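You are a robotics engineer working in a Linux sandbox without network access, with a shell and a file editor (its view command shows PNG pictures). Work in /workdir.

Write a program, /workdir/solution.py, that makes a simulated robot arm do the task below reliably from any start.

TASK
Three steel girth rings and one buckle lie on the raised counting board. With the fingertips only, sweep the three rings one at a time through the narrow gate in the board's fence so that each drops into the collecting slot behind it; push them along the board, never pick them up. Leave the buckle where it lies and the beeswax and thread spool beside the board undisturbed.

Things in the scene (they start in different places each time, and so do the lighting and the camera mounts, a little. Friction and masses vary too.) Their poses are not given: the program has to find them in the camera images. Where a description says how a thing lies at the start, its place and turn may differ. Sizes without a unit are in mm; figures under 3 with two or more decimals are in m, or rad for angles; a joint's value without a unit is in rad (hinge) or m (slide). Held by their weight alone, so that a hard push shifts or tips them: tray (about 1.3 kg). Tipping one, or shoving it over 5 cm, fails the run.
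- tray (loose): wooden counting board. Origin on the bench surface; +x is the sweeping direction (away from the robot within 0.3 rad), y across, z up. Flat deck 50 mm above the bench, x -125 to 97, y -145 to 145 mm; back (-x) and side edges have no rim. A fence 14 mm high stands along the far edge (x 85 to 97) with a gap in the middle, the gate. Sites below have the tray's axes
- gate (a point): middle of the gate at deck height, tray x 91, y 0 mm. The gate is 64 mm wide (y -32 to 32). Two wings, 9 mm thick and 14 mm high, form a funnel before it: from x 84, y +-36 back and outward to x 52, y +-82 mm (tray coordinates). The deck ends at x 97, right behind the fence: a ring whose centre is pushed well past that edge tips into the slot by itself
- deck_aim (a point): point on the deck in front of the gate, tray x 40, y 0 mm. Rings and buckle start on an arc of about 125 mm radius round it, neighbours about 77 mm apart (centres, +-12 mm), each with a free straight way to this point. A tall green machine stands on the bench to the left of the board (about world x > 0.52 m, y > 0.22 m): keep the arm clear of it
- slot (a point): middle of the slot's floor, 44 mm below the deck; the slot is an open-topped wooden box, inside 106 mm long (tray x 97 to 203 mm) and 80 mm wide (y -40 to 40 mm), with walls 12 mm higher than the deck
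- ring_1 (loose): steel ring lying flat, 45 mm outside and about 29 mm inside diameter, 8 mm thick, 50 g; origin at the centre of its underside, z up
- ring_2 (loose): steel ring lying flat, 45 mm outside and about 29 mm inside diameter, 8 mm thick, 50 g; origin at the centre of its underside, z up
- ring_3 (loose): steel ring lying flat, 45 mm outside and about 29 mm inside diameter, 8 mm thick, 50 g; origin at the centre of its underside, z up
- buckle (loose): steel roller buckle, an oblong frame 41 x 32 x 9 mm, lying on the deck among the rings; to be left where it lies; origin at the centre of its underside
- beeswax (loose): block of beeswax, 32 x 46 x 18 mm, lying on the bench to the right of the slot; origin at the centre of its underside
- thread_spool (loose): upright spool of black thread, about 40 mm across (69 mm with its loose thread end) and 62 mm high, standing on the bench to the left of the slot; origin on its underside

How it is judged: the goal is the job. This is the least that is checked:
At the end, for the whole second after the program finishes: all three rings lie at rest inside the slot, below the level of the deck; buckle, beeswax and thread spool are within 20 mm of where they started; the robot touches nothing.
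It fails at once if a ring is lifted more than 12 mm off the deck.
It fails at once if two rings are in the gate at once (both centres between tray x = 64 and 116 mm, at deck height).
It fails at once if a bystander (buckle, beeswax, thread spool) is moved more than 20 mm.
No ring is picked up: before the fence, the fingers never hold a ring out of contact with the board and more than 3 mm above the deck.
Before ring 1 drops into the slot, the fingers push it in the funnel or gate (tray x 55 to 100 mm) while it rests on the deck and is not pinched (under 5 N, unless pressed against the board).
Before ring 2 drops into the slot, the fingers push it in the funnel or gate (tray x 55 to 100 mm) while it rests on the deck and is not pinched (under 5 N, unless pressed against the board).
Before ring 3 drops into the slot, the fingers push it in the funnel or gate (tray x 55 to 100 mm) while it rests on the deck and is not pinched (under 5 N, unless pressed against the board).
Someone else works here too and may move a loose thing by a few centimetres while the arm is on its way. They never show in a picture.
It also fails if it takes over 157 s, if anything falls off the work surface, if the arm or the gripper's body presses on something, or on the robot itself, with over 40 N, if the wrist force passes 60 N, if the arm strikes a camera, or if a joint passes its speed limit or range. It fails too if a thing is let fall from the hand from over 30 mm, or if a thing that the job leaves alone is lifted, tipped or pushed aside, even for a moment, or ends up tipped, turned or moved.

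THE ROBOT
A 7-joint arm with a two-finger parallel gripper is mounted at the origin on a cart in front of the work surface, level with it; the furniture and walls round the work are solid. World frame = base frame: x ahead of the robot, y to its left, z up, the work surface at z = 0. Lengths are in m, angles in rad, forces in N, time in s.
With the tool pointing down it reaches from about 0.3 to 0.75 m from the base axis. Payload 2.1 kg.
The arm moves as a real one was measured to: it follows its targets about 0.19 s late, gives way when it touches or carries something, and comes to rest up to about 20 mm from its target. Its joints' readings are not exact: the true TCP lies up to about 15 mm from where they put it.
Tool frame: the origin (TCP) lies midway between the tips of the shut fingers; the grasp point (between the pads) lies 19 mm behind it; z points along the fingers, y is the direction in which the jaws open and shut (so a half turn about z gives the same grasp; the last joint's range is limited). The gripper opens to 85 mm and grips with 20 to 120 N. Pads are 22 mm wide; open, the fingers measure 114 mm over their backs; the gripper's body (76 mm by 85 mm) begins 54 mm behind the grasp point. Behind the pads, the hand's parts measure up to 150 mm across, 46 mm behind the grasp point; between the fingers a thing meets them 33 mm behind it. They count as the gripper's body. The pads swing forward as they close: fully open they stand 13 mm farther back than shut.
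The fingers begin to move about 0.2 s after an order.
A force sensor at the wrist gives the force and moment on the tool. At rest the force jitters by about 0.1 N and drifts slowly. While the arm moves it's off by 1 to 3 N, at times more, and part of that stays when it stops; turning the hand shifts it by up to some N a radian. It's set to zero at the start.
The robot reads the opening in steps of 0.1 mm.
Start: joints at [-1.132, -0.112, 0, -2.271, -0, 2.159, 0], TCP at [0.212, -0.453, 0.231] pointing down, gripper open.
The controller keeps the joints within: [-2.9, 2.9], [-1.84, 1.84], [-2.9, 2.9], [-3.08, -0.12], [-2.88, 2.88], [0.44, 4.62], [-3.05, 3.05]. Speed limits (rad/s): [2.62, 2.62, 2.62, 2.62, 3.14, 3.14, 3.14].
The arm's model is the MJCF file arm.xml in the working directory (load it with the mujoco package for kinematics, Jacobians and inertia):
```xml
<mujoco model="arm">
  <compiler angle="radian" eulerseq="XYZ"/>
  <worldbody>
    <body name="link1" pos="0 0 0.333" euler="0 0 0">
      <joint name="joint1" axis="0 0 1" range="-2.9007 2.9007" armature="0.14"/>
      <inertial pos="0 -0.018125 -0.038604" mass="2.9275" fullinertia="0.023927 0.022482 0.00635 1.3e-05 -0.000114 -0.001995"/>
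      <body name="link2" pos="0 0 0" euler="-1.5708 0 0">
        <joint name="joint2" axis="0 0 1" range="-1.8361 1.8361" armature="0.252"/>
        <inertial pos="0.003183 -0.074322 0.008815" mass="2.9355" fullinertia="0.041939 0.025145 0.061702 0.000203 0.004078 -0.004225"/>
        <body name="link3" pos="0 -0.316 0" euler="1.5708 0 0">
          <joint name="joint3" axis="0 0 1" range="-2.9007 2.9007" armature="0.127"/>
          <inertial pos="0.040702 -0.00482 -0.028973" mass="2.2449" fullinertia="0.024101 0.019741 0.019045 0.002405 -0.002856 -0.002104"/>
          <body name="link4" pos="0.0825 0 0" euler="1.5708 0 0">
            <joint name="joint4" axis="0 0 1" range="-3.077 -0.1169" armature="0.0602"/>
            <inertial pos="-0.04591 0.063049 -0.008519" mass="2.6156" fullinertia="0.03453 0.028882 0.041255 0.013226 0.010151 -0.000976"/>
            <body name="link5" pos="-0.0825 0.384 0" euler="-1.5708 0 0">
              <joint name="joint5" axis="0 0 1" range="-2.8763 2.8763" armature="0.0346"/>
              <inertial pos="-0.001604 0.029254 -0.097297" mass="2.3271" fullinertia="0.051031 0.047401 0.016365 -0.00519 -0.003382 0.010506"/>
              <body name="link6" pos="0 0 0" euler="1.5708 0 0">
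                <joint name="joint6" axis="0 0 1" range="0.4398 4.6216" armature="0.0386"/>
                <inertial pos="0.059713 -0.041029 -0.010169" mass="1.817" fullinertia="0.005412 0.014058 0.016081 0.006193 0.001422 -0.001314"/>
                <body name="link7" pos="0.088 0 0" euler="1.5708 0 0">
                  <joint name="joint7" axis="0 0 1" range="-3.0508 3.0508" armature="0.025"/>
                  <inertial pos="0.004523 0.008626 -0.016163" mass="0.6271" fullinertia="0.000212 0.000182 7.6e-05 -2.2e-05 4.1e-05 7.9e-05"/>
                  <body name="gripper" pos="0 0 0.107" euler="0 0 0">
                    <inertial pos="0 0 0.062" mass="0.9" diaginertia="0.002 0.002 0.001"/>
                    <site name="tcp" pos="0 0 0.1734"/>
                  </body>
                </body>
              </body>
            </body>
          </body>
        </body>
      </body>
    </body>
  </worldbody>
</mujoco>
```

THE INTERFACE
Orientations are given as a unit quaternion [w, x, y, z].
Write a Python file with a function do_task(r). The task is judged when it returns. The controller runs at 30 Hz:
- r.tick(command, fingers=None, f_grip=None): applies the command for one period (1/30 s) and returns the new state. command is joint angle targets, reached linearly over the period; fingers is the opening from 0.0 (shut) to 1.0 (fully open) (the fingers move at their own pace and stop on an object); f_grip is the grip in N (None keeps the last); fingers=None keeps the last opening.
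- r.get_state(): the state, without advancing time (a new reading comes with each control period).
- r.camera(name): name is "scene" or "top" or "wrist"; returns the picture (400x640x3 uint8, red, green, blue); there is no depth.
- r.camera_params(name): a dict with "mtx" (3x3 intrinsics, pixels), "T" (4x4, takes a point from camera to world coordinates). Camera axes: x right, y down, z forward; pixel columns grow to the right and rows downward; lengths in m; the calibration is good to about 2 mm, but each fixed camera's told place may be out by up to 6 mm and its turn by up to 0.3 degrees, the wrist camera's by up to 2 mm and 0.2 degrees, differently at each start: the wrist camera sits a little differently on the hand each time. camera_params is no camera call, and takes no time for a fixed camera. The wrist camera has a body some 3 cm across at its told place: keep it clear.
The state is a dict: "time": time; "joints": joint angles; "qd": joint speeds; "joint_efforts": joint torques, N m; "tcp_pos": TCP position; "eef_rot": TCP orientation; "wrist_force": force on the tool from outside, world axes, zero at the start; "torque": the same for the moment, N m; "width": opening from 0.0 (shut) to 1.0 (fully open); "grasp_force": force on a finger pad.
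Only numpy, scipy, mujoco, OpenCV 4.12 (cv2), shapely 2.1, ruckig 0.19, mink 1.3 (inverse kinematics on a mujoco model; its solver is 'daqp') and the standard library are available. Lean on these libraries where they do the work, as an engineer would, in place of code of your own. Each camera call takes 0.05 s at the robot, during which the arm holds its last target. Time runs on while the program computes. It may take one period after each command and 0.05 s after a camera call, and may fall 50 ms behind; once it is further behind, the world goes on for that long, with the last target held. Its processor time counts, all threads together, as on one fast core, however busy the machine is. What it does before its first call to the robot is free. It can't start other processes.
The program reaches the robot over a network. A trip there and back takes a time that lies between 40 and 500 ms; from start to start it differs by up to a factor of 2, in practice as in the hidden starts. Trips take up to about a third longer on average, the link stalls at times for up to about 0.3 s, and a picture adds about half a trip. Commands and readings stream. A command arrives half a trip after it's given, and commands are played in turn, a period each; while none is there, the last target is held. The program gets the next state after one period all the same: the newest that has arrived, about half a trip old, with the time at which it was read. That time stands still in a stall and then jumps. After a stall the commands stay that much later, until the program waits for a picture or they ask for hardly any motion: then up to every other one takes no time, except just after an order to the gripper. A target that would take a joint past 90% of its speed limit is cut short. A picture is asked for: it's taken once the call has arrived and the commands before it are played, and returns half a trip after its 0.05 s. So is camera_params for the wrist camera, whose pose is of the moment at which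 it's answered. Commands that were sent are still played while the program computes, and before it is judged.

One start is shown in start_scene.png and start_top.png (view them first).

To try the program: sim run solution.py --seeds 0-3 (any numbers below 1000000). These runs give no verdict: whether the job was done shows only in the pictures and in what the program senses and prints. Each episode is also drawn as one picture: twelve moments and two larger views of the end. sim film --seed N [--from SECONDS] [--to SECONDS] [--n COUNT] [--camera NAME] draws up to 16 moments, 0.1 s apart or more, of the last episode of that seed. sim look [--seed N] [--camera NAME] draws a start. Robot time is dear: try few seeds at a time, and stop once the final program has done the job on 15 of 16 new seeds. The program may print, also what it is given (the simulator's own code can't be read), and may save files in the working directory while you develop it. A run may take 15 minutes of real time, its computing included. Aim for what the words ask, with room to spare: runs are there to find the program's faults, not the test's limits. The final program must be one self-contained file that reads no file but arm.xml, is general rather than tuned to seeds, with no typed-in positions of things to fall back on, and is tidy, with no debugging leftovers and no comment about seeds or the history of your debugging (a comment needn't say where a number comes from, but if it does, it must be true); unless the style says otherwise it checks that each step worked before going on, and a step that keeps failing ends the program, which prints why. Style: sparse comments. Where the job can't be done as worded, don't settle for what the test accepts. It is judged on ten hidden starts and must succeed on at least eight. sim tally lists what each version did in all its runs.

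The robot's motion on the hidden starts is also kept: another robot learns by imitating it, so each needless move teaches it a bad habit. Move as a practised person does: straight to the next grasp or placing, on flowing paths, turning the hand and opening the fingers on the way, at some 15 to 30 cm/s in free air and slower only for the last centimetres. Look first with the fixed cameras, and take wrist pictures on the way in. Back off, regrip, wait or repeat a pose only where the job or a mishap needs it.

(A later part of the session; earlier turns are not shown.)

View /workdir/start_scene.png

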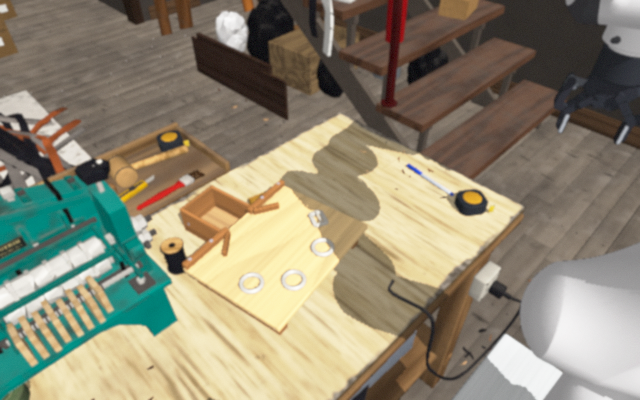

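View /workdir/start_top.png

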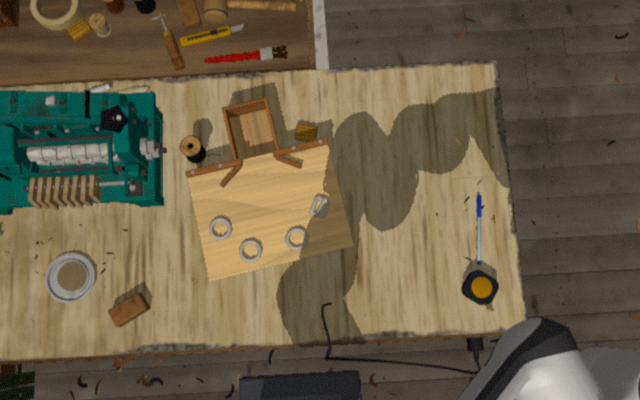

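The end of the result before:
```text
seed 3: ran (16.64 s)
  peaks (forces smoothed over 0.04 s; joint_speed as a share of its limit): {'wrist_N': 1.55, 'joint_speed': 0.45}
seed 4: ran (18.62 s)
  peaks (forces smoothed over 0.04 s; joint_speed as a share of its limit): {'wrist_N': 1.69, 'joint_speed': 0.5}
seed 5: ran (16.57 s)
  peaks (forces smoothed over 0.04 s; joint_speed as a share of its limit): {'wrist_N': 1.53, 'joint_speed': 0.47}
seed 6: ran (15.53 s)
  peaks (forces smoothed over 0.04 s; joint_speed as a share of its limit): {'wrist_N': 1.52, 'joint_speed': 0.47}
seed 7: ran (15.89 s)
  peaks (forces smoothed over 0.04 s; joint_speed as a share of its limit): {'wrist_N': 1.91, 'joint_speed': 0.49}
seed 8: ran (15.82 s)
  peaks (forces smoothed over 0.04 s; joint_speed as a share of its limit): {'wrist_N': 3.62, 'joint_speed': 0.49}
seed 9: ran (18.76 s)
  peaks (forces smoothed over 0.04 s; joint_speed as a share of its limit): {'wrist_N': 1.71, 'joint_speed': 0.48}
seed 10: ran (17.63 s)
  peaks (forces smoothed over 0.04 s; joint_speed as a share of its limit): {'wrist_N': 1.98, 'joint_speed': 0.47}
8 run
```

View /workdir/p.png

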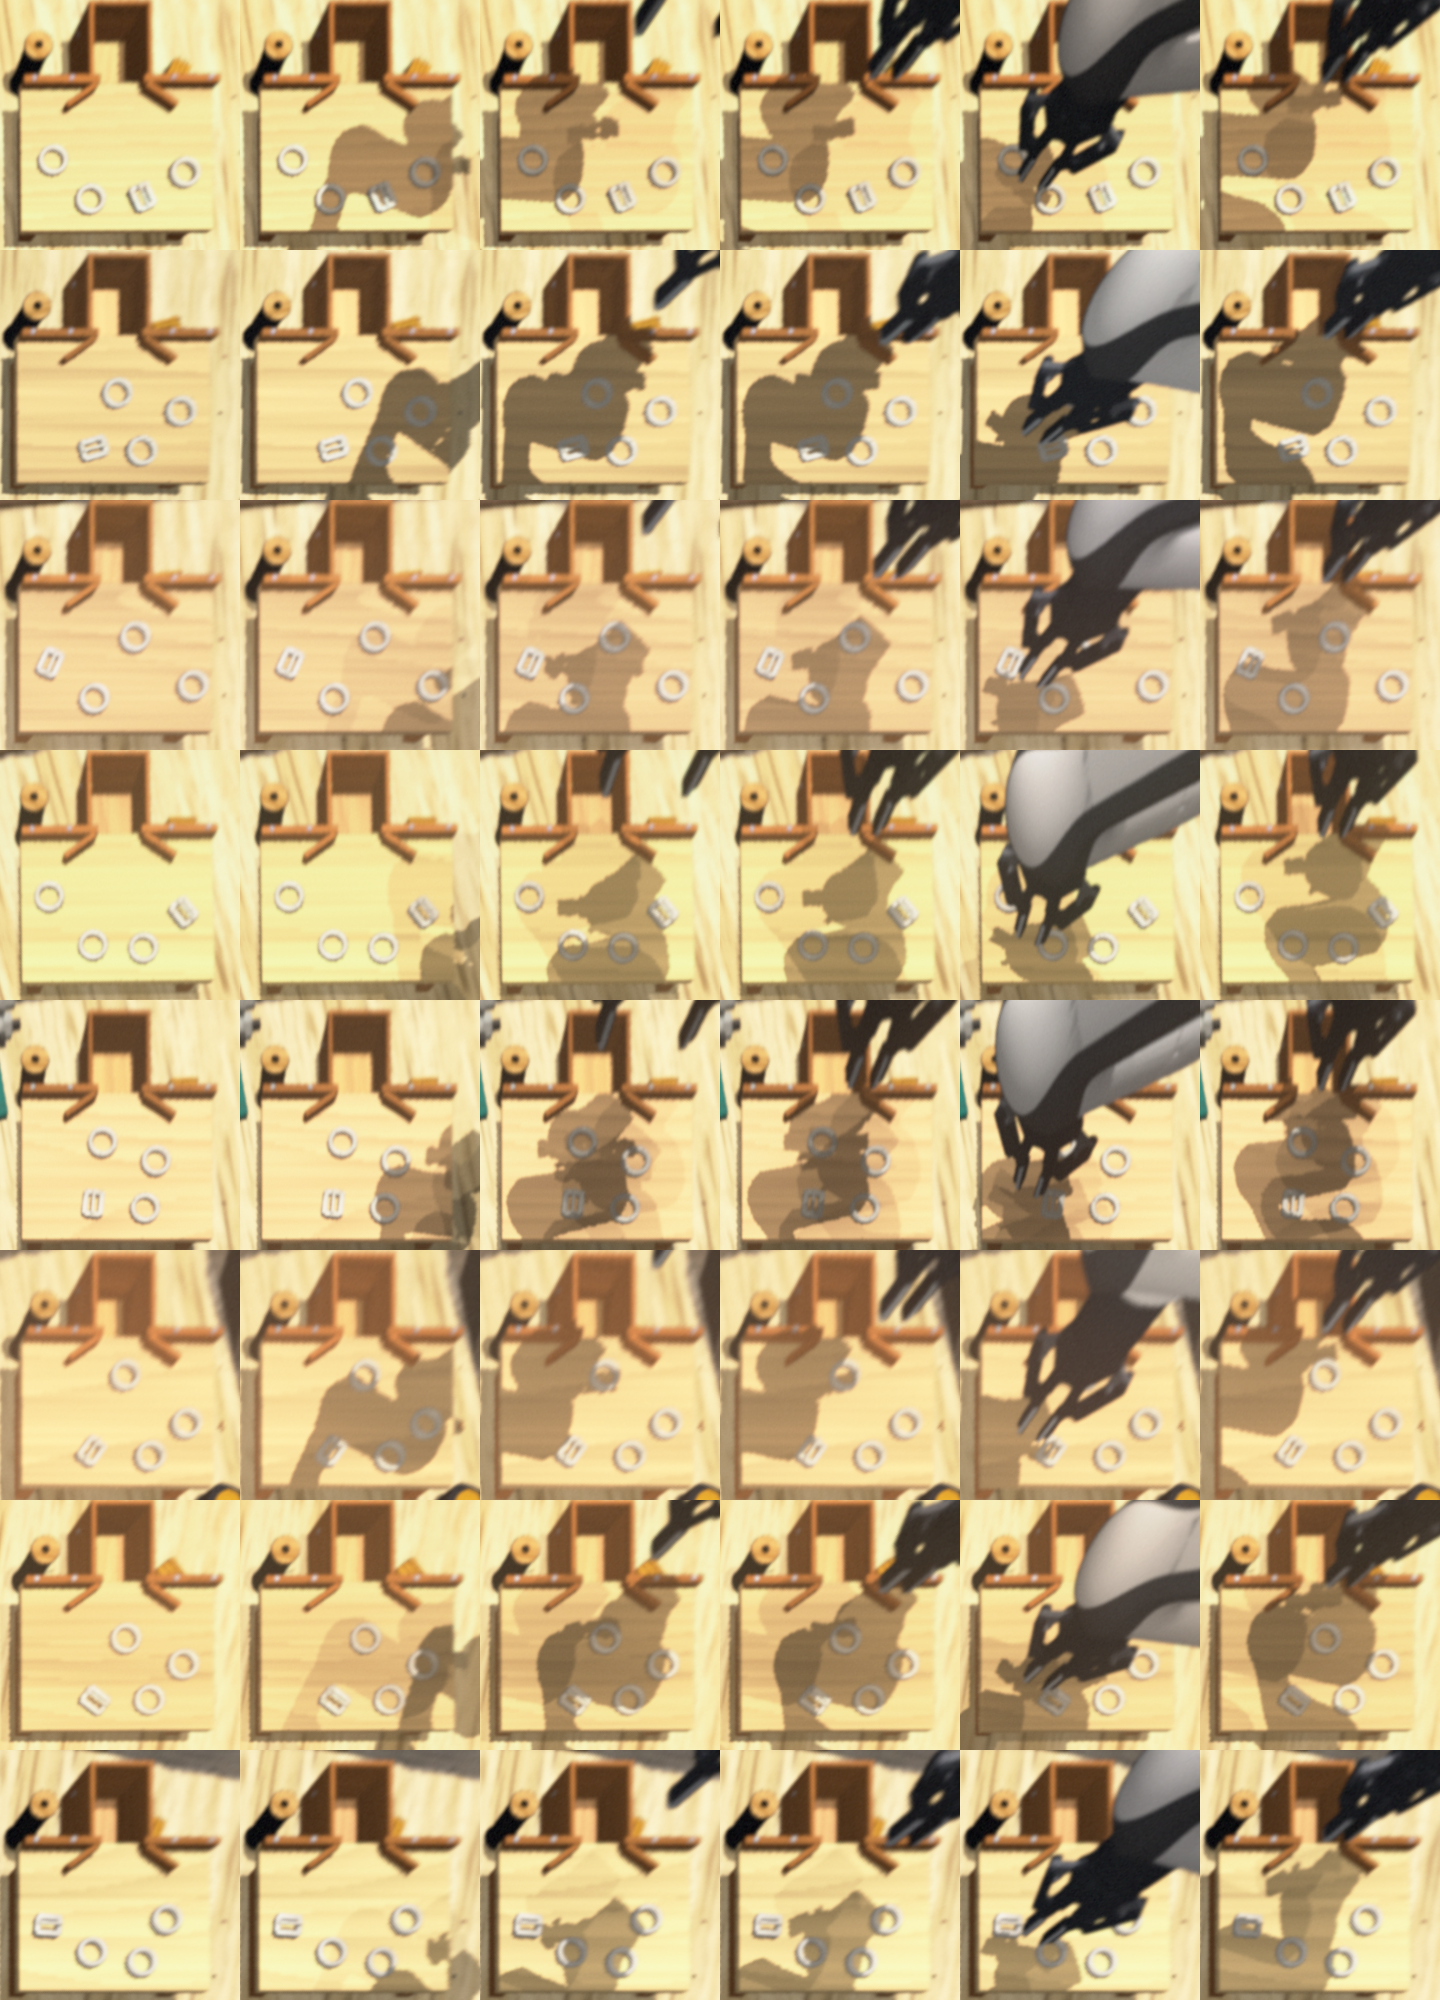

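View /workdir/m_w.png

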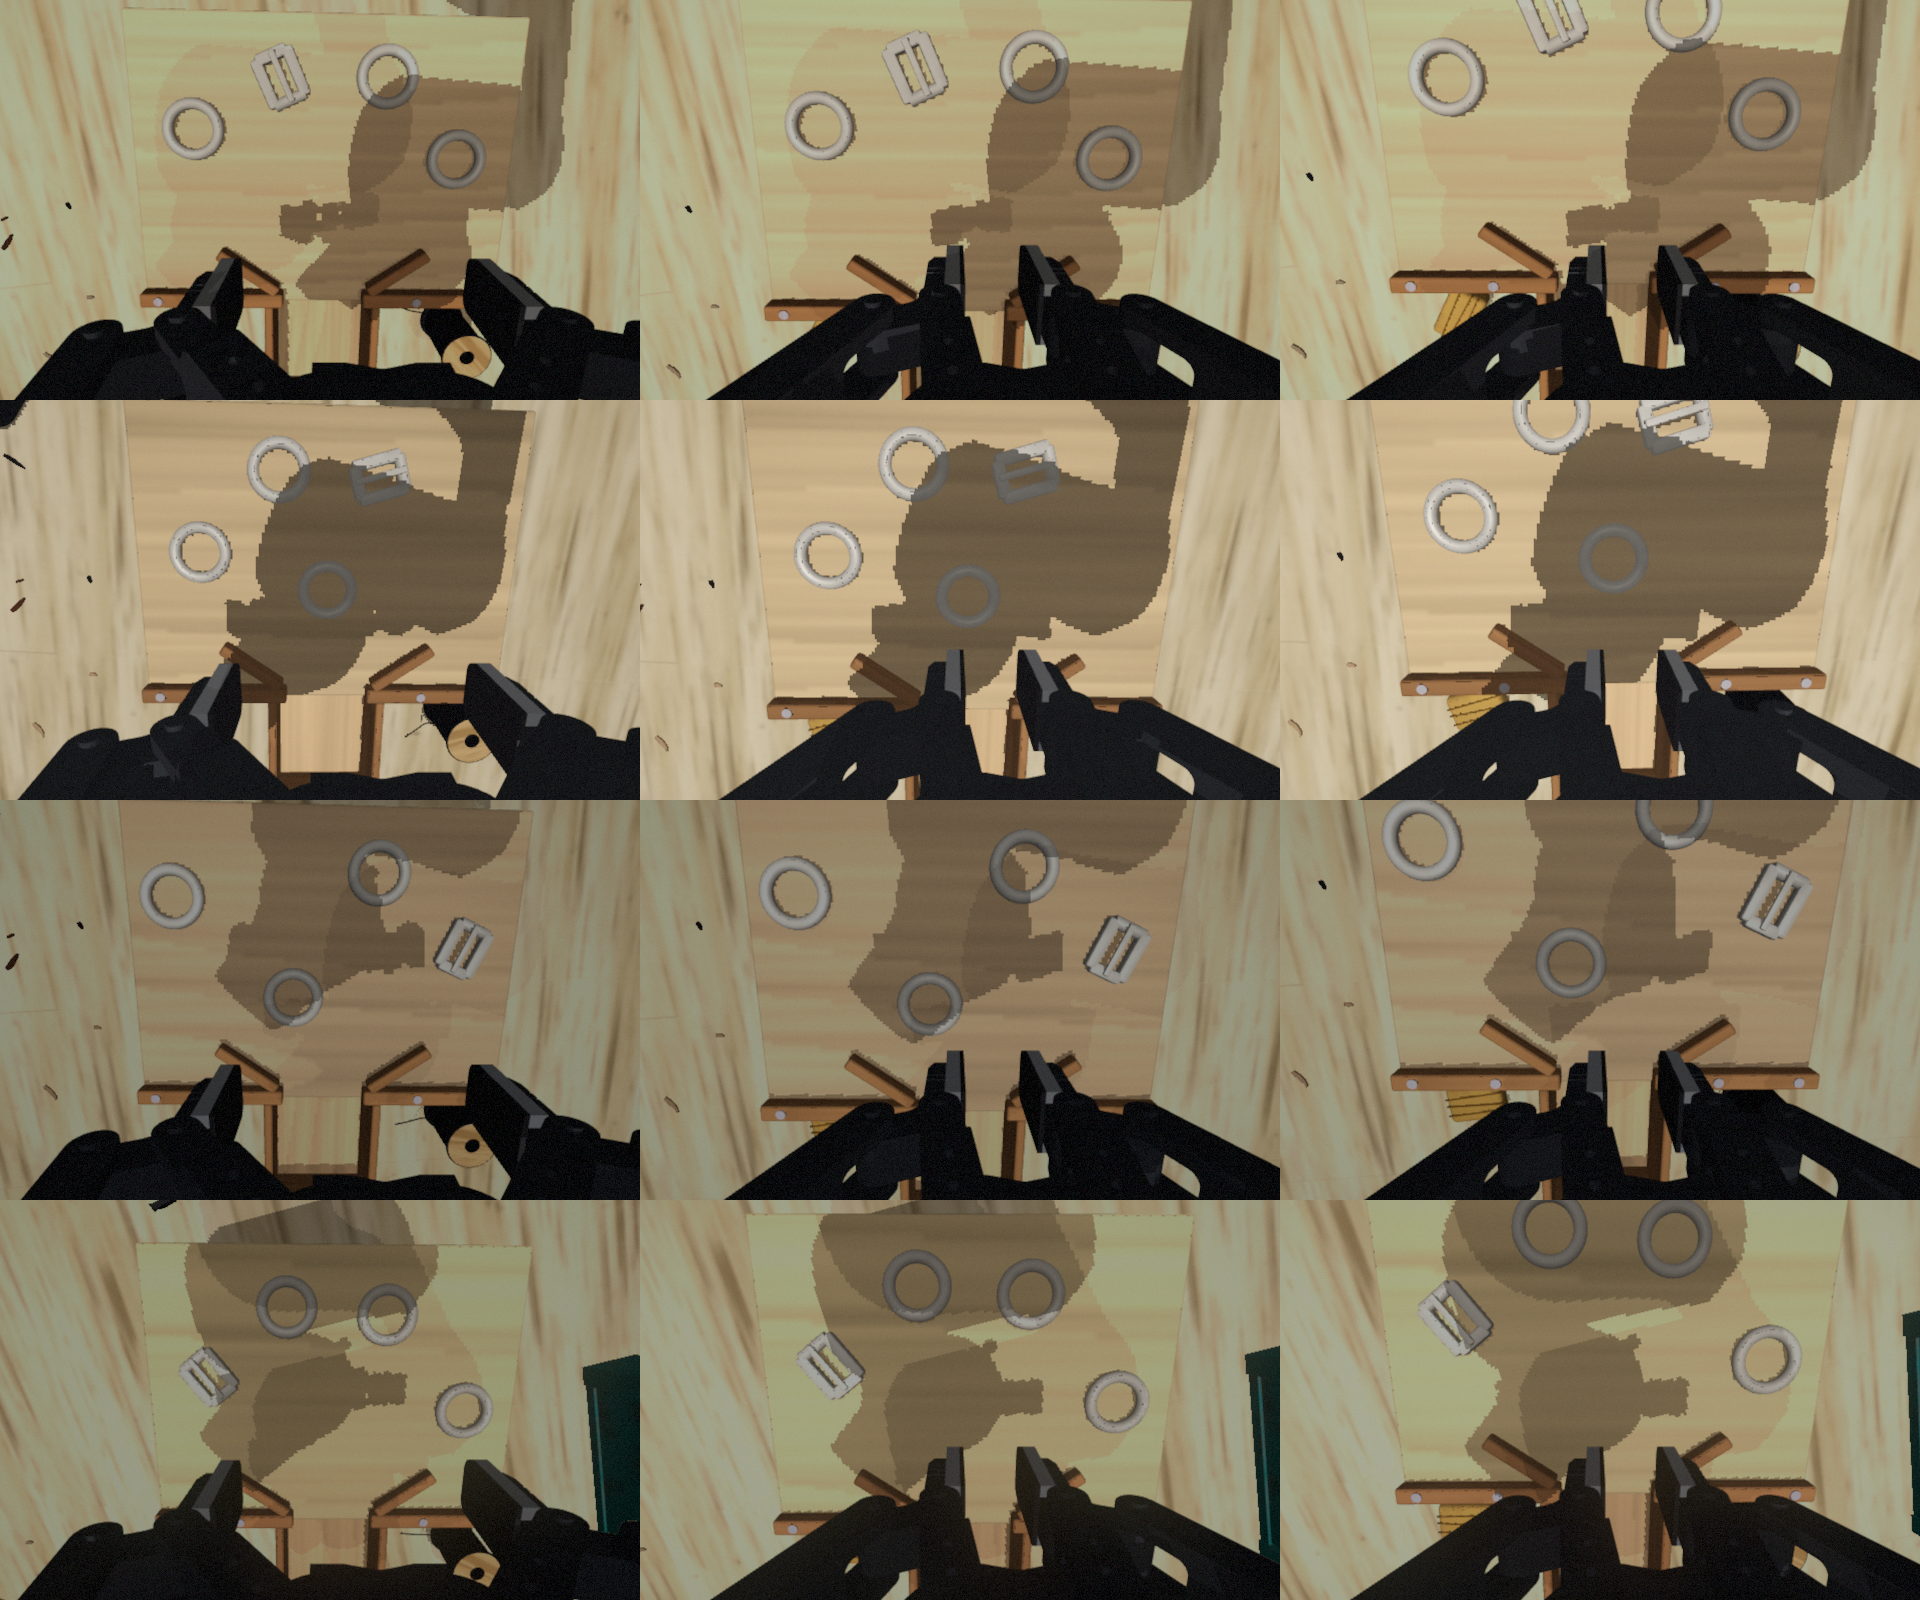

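```bash
cd /workdir; cat > solution.py <<'E'
"""Sweep three rings through the gate of a counting board with the fingertips.

The fingers stand a little apart and cradle each ring from behind.
Poses are (x, y, z, yaw); the board's pose is that of the origin of its deck.
"""
from itertools import product

import cv2
import mink
import mujoco
import numpy as np
import shapely
from scipy.ndimage import convolve1d, gaussian_filter1d, map_coordinates
from scipy.optimize import least_squares
from scipy.signal.windows import hann
from scipy.spatial.transform import Rotation

cv2.setNumThreads(1)
DT = 1 / 30

# Board and pieces, in board coordinates
DECK_HEIGHT = 0.050
DECK_BACK, DECK_FRONT, DECK_SIDE = -0.125, 0.097, 0.145
BAR_HEIGHT = 0.014
FENCE = [((0.091, s * 0.032), (0.091, s * 0.145), 0.012) for s in (1, -1)]
WINGS = [((0.084, s * 0.036), (0.052, s * 0.082), 0.009) for s in (1, -1)]
SLOT_WALLS = [((0.097, s * 0.043), (0.206, s * 0.043), 0.006) for s in (1, -1)]
BARRIER = shapely.union_all([shapely.LineString([a, b]).buffer(w / 2, cap_style="flat")
                             for a, b, w in FENCE + WINGS])
MACHINE = shapely.box(0.52, 0.22, 1.5, 1.0)  # world coordinates
RING_COUNT, RING_RADIUS, RING_MIDLINE, RING_THICKNESS = 3, 0.0225, 0.0185, 0.008
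BUCKLE_RADIUS = 0.026

# Hand
GAP, FULL_OPENING = 0.022, 0.085
PAD_HALF_WIDTH, PAD_THICKNESS = 0.011, 0.010
CRADLE = PAD_HALF_WIDTH + np.sqrt(RING_RADIUS**2 - (GAP / 2)**2)  # TCP to ring centre
CAMERA_BEHIND = 0.067
RUN_UP = 0.008
SWEEP_HEIGHT, CLEAR_HEIGHT, LOOK_HEIGHT = 0.0015, 0.045, 0.165
FREE_SPEED, LANDING_SPEED, SWEEP_SPEED, EXIT_SPEED, TURN_SPEED = 0.27, 0.05, 0.12, 0.17, 1.3
MAX_SWEEPS = 7

# The arm's springs, dampers and friction
JOINT_K = np.diag([40, 30, 50, 25, 35, 25, 10])
JOINT_D = np.diag([4.2, 6.1, 5, 5.1, 3, 1.9, 1])
FLANGE_K = np.diag([400] * 3 + [15] * 3)
FLANGE_D = np.diag([37] * 3 + [2] * 3)
FRICTION = np.array([0.77, 0.58, 0, 0.92, 0, 0.77, 0.44])
FRICTION_PER_LOAD = np.array([0, 0.015, 0, 0, 0, 0, 0])
BIAS = np.array([0, -1.38, 0, -0.90, 0, -0.02, 0.04])
BIAS_PER_LOAD = np.array([0, 0.023, 0, 0.076, 0, 0, 0])


class Failure(Exception):
    pass


def unit(angle):
    return np.stack([np.cos(angle), np.sin(angle)], axis=-1)


def matrix(position, rotation):
    T = np.eye(4)
    T[:3, :3], T[:3, 3] = rotation.as_matrix(), position
    return T


def pose_matrix(pose):
    return matrix(pose[:3], Rotation.from_euler("z", pose[3]))


def hand_matrix(state):
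    return matrix(state["tcp_pos"], Rotation.from_quat(state["eef_rot"], scalar_first=True))


def apply(T, points):
    return points @ T[:3, :3].T + T[:3, 3]


def to_world(board, poses):
    poses = np.atleast_2d(poses)
    return np.c_[apply(pose_matrix(board), poses[:, :3]), poses[:, 3] + board[3]]


def bezier(a, b, c, d, count=30):
    u = np.linspace(0, 1, count)[:, None]
    return (1 - u)**3 * a + 3 * u * (1 - u)**2 * b + 3 * u**2 * (1 - u) * c + u**3 * d


class Arm:
    def __init__(self, r):
        self.r = r
        self.model = mujoco.MjModel.from_xml_path("arm.xml")
        self.config = mink.Configuration(self.model)
        self.data = mujoco.MjData(self.model)
        self.task = mink.FrameTask("tcp", "site", position_cost=1.0, orientation_cost=0.3)
        self.posture = mink.PostureTask(self.model, cost=[0, 0, 0.1, 0, 0, 0, 0])
        self.posture.set_target(np.zeros(7))
        self.limits = [mink.ConfigurationLimit(self.model)]
        state = r.get_state()
        self.config.update(state["joints"])
        hand = hand_matrix(state)
        self.pose = np.r_[hand[:3, 3], np.arctan2(hand[1, 0], hand[0, 0])]
        self.command = state["joints"]

    def solve(self, pose):
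        down = mink.SO3.from_rpy_radians(np.pi, 0, pose[3])
        self.task.set_target(mink.SE3.from_rotation_and_translation(down, pose[:3]))
        for _ in range(2):
            step = mink.solve_ik(self.config, [self.task, self.posture], DT, "daqp",
                                 damping=1e-8, limits=self.limits)
            self.config.integrate_inplace(step, DT)
        return self.config.q

    def lead(self, q, speed, acceleration):
        """Offset of the target at which the soft arm's springs give the torque for this motion."""
        model, data = self.model, self.data
        data.qpos[:], data.qvel[:] = q, 0
        mujoco.mj_forward(model, data)
        J, torque = np.zeros((6, 7)), np.zeros(7)
        mujoco.mj_jacBody(model, data, J[:3], J[3:], model.body("gripper").id)
        mujoco.mj_mulM(model, data, torque, acceleration)
        load = data.qfrc_bias
        torque += (JOINT_D + J.T @ FLANGE_D @ J) @ speed + BIAS + BIAS_PER_LOAD * load
        torque += (FRICTION + FRICTION_PER_LOAD * abs(load)) * np.tanh(speed / 0.015)
        return np.linalg.solve(JOINT_K + J.T @ FLANGE_K @ J, torque)

    def follow(self, *legs, blocked=None):
        """Flow through legs of (poses, speed). Returns False if blocked(state) stopped the move."""
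        poses = np.vstack([self.pose] + [p for p, _ in legs])
        speeds = np.concatenate([np.broadcast_to(v, len(np.atleast_2d(p))) for p, v in legs])
        steps = np.diff(poses, axis=0)
        times = np.maximum(np.linalg.norm(steps[:, :3], axis=1) / speeds, abs(steps[:, 3]) / TURN_SPEED)
        times = np.r_[0, np.cumsum(times + 1e-6)]
        window = hann(13)
        ticks = np.arange(-6 * DT, times[-1] + 7 * DT, DT)
        track = np.column_stack([np.interp(ticks, times, column) for column in poses.T])
        track = convolve1d(track, window / window.sum(), axis=0, mode="nearest")
        before = now = self.solve(track[0])
        for pose, ahead in zip(track, np.vstack([track[1:], track[-1]])):
            after = self.solve(ahead)
            self.command = now + self.lead(now, (after - before) / (2 * DT), (after - 2 * now + before) / DT**2)
            self.pose = pose
            state = self.r.tick(self.command, fingers=GAP / FULL_OPENING)
            if blocked and blocked(state):
                return False
            before, now = now, after
        return True

    def settle(self):
        for _ in range(60):
            state = self.r.tick(self.command)
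            if abs(state["qd"]).max() < 0.01 and np.linalg.norm(state["tcp_pos"] - self.pose[:3]) < 0.01:
                break
        return state


class View:
    """A picture as two colour ratios that shadows hardly change, with the hand masked out."""

    def __init__(self, image, K, T, hand):
        self.K, self.T = K, T
        r, g, b = cv2.split(cv2.log(image.astype(np.float32) + 8))
        self.red, self.blue = r - g, b - (r + g) / 2
        self.free = np.ones(image.shape[:2], np.float32)
        inner = GAP / 2 - 0.003
        for side in (1, -1):
            tip, knuckle, palm = (0.002, 0.014, 0.024), (-0.035, 0.016, 0.036), (-0.075, 0.030, 0.075)
            for levels in ((tip, knuckle), (knuckle, palm)):
                corners = [(x, side * y, z) for z, half, outer in levels
                           for x in (-half, half) for y in (inner, outer)]
                pixels = self.project(apply(hand, np.array(corners)))
                cv2.fillConvexPoly(self.free, cv2.convexHull(pixels.round().astype(np.int32)), 0)
        self.free = cv2.erode(self.free, np.ones((7, 7), np.uint8))

    def project(self, points):
        u = apply(np.linalg.inv(self.T), points) @ self.K.T
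        return u[..., :2] / u[..., 2:]

    def sample(self, layer, points):
        return map_coordinates(layer, np.moveaxis(self.project(points)[..., ::-1], -1, 0), order=1)

    def plan(self, layer, pose, height, corner, size, step):
        """The layer as seen from above, in the frame of pose: rows along x, columns along y."""
        grid = np.array([[0, step, corner[0]], [step, 0, corner[1]], [0, 0, height], [0, 0, 1]])
        H = self.K @ (np.linalg.inv(self.T) @ pose_matrix(pose))[:3] @ grid
        shape = (round(size[1] / step), round(size[0] / step))
        return cv2.warpPerspective(layer, H, shape, flags=cv2.INTER_LINEAR | cv2.WARP_INVERSE_MAP)


def match_board(view, guess, reach, turn):
    """Coarse board pose: slide a drawing of its brown bars over the picture."""
    step, corner, size = 0.003, np.array([-0.01, -0.18]), np.array([0.24, 0.36])
    drawing = np.zeros(np.round(size / step).astype(int), np.uint8)
    for a, b, width in FENCE + WINGS + SLOT_WALLS:
        outline = shapely.get_coordinates(shapely.LineString([a, b]).buffer(width / 2, cap_style="flat"))
        cv2.fillPoly(drawing, [((outline - corner)[:, ::-1] / step * 16).astype(np.int32)], 255, cv2.LINE_AA, 4)
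    drawing = drawing.astype(np.float32)
    red = np.clip(view.red - np.median(view.red[::4, ::4]), 0, 0.5) * view.free
    best_score, best = -1, None
    for yaw in np.arange(-turn, turn + 0.01, 0.04):
        pose = guess + [0, 0, 0, yaw]
        plan = view.plan(red, pose, BAR_HEIGHT / 2, corner - reach, size + 2 * reach, step)
        _, score, _, (col, row) = cv2.minMaxLoc(cv2.matchTemplate(plan, drawing, cv2.TM_CCOEFF_NORMED))
        if score > best_score:
            best_score, best = score, to_world(pose, [row * step - reach, col * step - reach, 0, 0])[0]
    return best


def bar_outlines(eye):
    """Points and outward normals on the outline that fence and wings show from eye."""
    points, normals = [], []
    for a, b, width in FENCE + WINGS:
        a, b = np.array(a), np.array(b)
        along = (b - a) / np.linalg.norm(b - a)
        across = np.array([-along[1], along[0]])
        for side in (across, -across):
            edge = np.linspace(a + 0.35 * (b - a), b - 0.003 * along, 16) + side * width / 2
            points += list(edge)
            normals += [side] * len(edge)
        points += list(b + np.linspace(-0.25, 0.25, 6)[:, None] * width * across)
        normals += [along] * 6
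    points, normals = np.array(points), np.array(normals)
    facing = ((eye[:2] - points) * normals).sum(axis=1) > 0
    return np.c_[points, np.where(facing, 0, BAR_HEIGHT)], np.c_[normals, np.zeros(len(points))]


def fit_board(view, board, height_free):
    """Refine the board pose on the edges of fence and wings. Returns None if they do not fit."""
    for reach in (0.008, 0.005, 0.004):
        T = pose_matrix(board)
        eye = apply(np.linalg.inv(T), view.T[:3, 3])
        points, normals = bar_outlines(eye)
        offsets = np.arange(-reach, reach + 1e-6, 0.00025)
        probes = apply(T, points[:, None] + offsets[:, None] * normals[:, None])
        drop = -gaussian_filter1d(view.sample(view.red, probes), 4, axis=1, order=1, mode="nearest")
        seen = (view.sample(view.free, probes).min(axis=1) > 0.99) & (drop.max(axis=1) > 0.006)
        if seen.sum() < 40:
            return None
        points, normals, found = points[seen], normals[seen], offsets[drop[seen].argmax(axis=1)]
        spread = ((points - eye) * normals).sum(axis=1) / (eye[2] - points[:, 2])
        turn = points[:, 0] * normals[:, 1] - points[:, 1] * normals[:, 0]
        A = np.c_[normals[:, :2], spread * height_free, turn, np.ones(len(found))]
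        fit = least_squares(lambda x: A @ x - found, np.zeros(5), jac=lambda x: A.copy(),
                            loss="soft_l1", f_scale=0.0004)
        board = to_world(board, fit.x[:4])[0]
    return board if (abs(fit.fun) < 0.0015).mean() > 0.6 else None


def annulus(inner, outer):
    radius = np.hypot(*np.mgrid[-30:31, -30:31])
    return ((radius >= inner) & (radius <= outer)).astype(np.float32)


def find_pieces(view, board):
    """Ring centres and the buckle's centre (or None) on the deck, in board coordinates."""
    corner = np.array([DECK_BACK - 0.02, -DECK_SIDE - 0.02])
    frame = (board, RING_THICKNESS / 2, corner, (0.28, 0.33), 0.001)
    blue = view.plan(view.blue, *frame)
    xy = np.moveaxis(np.indices(blue.shape), 0, -1) * 0.001 + corner
    on_deck = (xy[..., 0] > DECK_BACK) & (xy[..., 0] < DECK_FRONT - 0.004) & (abs(xy[..., 1]) < DECK_SIDE)
    seen = (view.plan(view.free, *frame) > 0.99) & on_deck
    steel = (np.clip(1 - blue / np.median(blue[seen]), 0, 1) * seen).astype(np.float32)

    def mean(kernel):
        cover = cv2.filter2D(seen.astype(np.float32), -1, kernel / kernel.sum())
        return cv2.filter2D(steel, -1, kernel / kernel.sum()) / np.maximum(cover, 0.35)

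    def peak(score):
        index = np.unravel_index(score.argmax(), score.shape)
        return score[index], xy[index]

    rings = []
    score = mean(annulus(16, 21)) - mean(annulus(0, 12)) - mean(annulus(25, 28))
    while True:
        value, centre = peak(score)
        if value < 0.35:
            break
        rings.append(centre)
        distance = np.linalg.norm(xy - centre, axis=-1)
        score[distance < 0.035] = 0
        steel[distance < RING_RADIUS + 0.002] = 0
    value, centre = peak(mean(annulus(0, 22)))
    return rings, centre if value > 0.25 else None


def ring_route(ring, turn, lead_in, lead_out):
    """Centres and headings of a curve from the ring to the gate and on through it."""
    mouth = np.array([max(0.070, ring[0] + 0.010), 0.0])
    aim = mouth - [min(0.030, 0.5 * (mouth[0] - ring[0])), 0]
    heading = np.arctan2(*(aim - ring)[::-1]) + turn
    span = np.linalg.norm(mouth - ring)
    curve = bezier(ring, ring + lead_in * span * unit(heading), mouth - [lead_out * span, 0], mouth)
    centres = np.vstack([curve, np.linspace(mouth, [0.125, 0], 9)[1:]])
    tangents = np.gradient(centres, axis=0)
    return centres, np.unwrap(np.arctan2(tangents[:, 1], tangents[:, 0]))


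def plan_sweep(board, rings, buckle):
    """Choose the ring and route with the most room. Returns the hand's track (x, y, yaw) on the board."""
    best_cost, best = np.inf, None
    for i, ring in enumerate(rings):
        others = [(p, RING_RADIUS, 1) for j, p in enumerate(rings) if j != i] + [(buckle, BUCKLE_RADIUS, 3)]
        for turn, lead_in, lead_out in product(np.arange(-1.2, 1.21, 0.2), (0.3, 0.6), (0.25, 0.5)):
            centres, headings = ring_route(ring, turn, lead_in, lead_out)
            yaws = np.r_[headings[0], headings]
            hand = np.vstack([ring - RUN_UP * unit(yaws[0]), centres]) - CRADLE * unit(yaws)
            pads = np.vstack([hand + x * unit(yaws) + y * (GAP + PAD_THICKNESS) / 2 * unit(yaws + np.pi / 2)
                              for x in (-0.006, 0.006) for y in (-1, 1)])
            discs = np.vstack([centres[2:], pads])
            radii = np.r_[np.full(len(centres) - 2, RING_RADIUS), np.full(len(pads), 0.007)]
            room = [((np.linalg.norm(discs - p, axis=1) - radii).min() - size, weight) for p, size, weight in others]
            if room[-1][0] < 0.002:
                continue
            wall = min(BARRIER.distance(shapely.multipoints(centres)) - RING_RADIUS + 0.003,
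                       BARRIER.distance(shapely.multipoints(pads)) - 0.007)
            body = np.vstack([hand, hand - CAMERA_BEHIND * unit(yaws)])
            body = apply(pose_matrix(board), np.c_[body, np.zeros(len(body))])[:, :2]
            machine = MACHINE.distance(shapely.multipoints(body)) - 0.020
            overhang = max(DECK_BACK - hand[0, 0], abs(hand[0, 1]) - DECK_SIDE)
            crowding = sum(weight * max(0, 0.016 - gap)**2 for gap, weight in room)
            crowding += 3 * max(0, 0.011 - wall)**2 + max(0, 0.020 - machine)**2 + 0.2 * max(0, overhang)**2
            length = np.linalg.norm(np.diff(hand, axis=0), axis=1).sum()
            cost = length + 0.03 * abs(np.diff(yaws)).sum() + 1000 * crowding
            if wall > -0.002 and cost < best_cost:
                best_cost, best = cost, np.c_[hand, yaws]
    if best is None:
        raise Failure("no ring has a free way to the gate")
    return best


class Sweeper:
    def __init__(self, r):
        self.r = r
        self.arm = Arm(r)
        self.cameras = {name: r.camera_params(name) for name in ("top", "scene", "wrist")}
        self.wrist_mount = np.linalg.inv(hand_matrix(r.get_state())) @ self.cameras["wrist"]["T"]
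        self.board = self.scene_board = self.buckle = None
        self.rings = []
        self.height = SWEEP_HEIGHT

    def view(self, name):
        image = self.r.camera(name)
        hand = hand_matrix(self.r.get_state())
        T = hand @ self.wrist_mount if name == "wrist" else self.cameras[name]["T"]
        return View(image, self.cameras[name]["mtx"], T, hand)

    def locate(self, name, guess, reach, turn):
        for _ in range(2):
            view = self.view(name)
            board = fit_board(view, match_board(view, guess, reach, turn), name == "wrist")
            if board is not None:
                return view, board
        return view, None

    def note_pieces(self, view, board):
        self.rings, buckle = find_pieces(view, board)
        if buckle is not None:
            self.buckle = buckle

    def first_look(self):
        view, self.board = self.locate("top", np.array([0.53, -0.05, DECK_HEIGHT, 0]), 0.24, 0.4)
        if self.board is None:
            raise Failure("the board is not in the top picture")
        self.note_pieces(view, self.board)
        _, self.scene_board = self.locate("scene", self.board, 0.03, 0.04)

    def close_look(self):
        """Measure board and pieces from the hand, which cancels the error in the joint readings."""
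        side = np.clip(self.arm.pose[1] - self.board[1], -0.03, 0.03)
        self.arm.follow((to_world(self.board, [0.015, side, LOOK_HEIGHT, 0]), FREE_SPEED))
        view, board = self.locate("wrist", self.board, 0.06, 0.2)
        if board is None:
            raise Failure("the board is not in the wrist picture")
        self.board = board
        self.note_pieces(view, board)

    def check_deck(self, expected):
        view, board = self.locate("scene", self.board, 0.06, 0.12)
        before, self.scene_board = self.scene_board, board
        if board is not None and before is not None and abs((board - before) * [1, 1, 0, 0.15]).max() < 0.005:
            self.note_pieces(view, board)
            if len(self.rings) == expected:
                return
        self.close_look()

    def sweep(self, track):
        arm = self.arm
        level = to_world(self.board, np.insert(track, 2, self.height, axis=1))
        up = np.array([0, 0, 1.0, 0])
        hover = level[0] + 0.020 * up
        start = arm.pose
        approach = bezier(start, start + (hover - start) * [0.5, 0.5, 0.2, 0.6], hover + 0.025 * up, hover)
        speeds = np.interp(track[1:, 0], [0.0, 0.04], [SWEEP_SPEED, EXIT_SPEED])
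        speeds[0] = LANDING_SPEED
        leave = to_world(self.board, [0.115, 0, CLEAR_HEIGHT, 0])
        return arm.follow((approach, np.interp(np.arange(30), [20, 29], [FREE_SPEED, 0.10])),
                          (level[0] + 0.006 * up, 0.08), (level[0], 0.04), (level[1:], speeds), (leave, EXIT_SPEED))

    def run(self):
        self.first_look()
        self.close_look()
        for _ in range(MAX_SWEEPS):
            left = len(self.rings)
            if not left:
                return
            self.sweep(plan_sweep(self.board, self.rings, self.buckle))
            self.check_deck(left - 1)
        raise Failure("rings remain")


def do_task(r):
    try:
        Sweeper(r).run()
    except Failure as failure:
        print("Stopped:", failure)
E
cat > t1.py <<'E'
from solution import *
import pickle,glob,time
np.set_printoptions(precision=1,suppress=True,linewidth=200)
ims=[]
for f in sorted(glob.glob('data/f*')):
    d=pickle.load(open(f,'rb'));mount=np.linalg.inv(hand_matrix(d['s']))@d['wp']['T']
    t=time.time();v=View(d['top'],d['top_p']['mtx'],d['top_p']['T'],hand_matrix(d['pics'][0][2]))
    b0=fit_board(v,match_board(v,np.array([.53,-.05,.05,0]),.24,.4),False);R,B=find_pieces(v,b0)
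    def show(n,b,R,B): print(n,b*1000,np.array(sorted(R,key=lambda p:p[1])).ravel()*1000,None if B is None else B*1000,round(time.time()-t,3))
    show('top  ',b0,R,B)
    t=time.time();tr=plan_sweep(b0,R,B);print('plan',tr[0]*1000,time.time()-t)
    for k,(n,im,s) in enumerate(d['pics']):
        if k in(1,3,5,6):continue
        t=time.time();h=hand_matrix(s)
        v=View(im,d['wp']['mtx'],h@mount,h) if n=='wrist' else View(im,d['scene_p']['mtx'],d['scene_p']['T'],h)
        if k==2: continue
        b=fit_board(v,match_board(v,b0,.06,.2),n=='wrist')
        if b is None: print(n,'none');continue
        show(n,b,*find_pieces(v,b))
        if k>=7: ims.append((im*(.5+.5*v.free[...,None])+60*(1-v.free[...,None])*[0,0,1]).astype('u1'))
cv2.imwrite('p.png',np.vstack([np.hstack(ims[i:i+2]) for i in (0,2,6)])[...,::-1])
E
python t1.py
```

View /workdir/p.png

```text
Traceback (most recent call last):
  File "/workdir/t1.py", line 8, in <module>
    b0=fit_board(v,match_board(v,np.array([.53,-.05,.05,0]),.24,.4),False);R,B=find_pieces(v,b0)
                                                                               ~~~~~~~~~~~^^^^^^
  File "/workdir/solution.py", line 260, in find_pieces
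    blue = view.plan(view.blue, *frame)
  File "/workdir/solution.py", line 187, in plan
    H = self.K @ (np.linalg.inv(self.T) @ pose_matrix(pose))[:3] @ grid
                                          ~~~~~~~~~~~^^^^^^
  File "/workdir/solution.py", line 70, in pose_matrix
    return matrix(pose[:3], Rotation.from_euler("z", pose[3]))
                  ~~~~^^^^
TypeError: 'NoneType' object is not subscriptable
```

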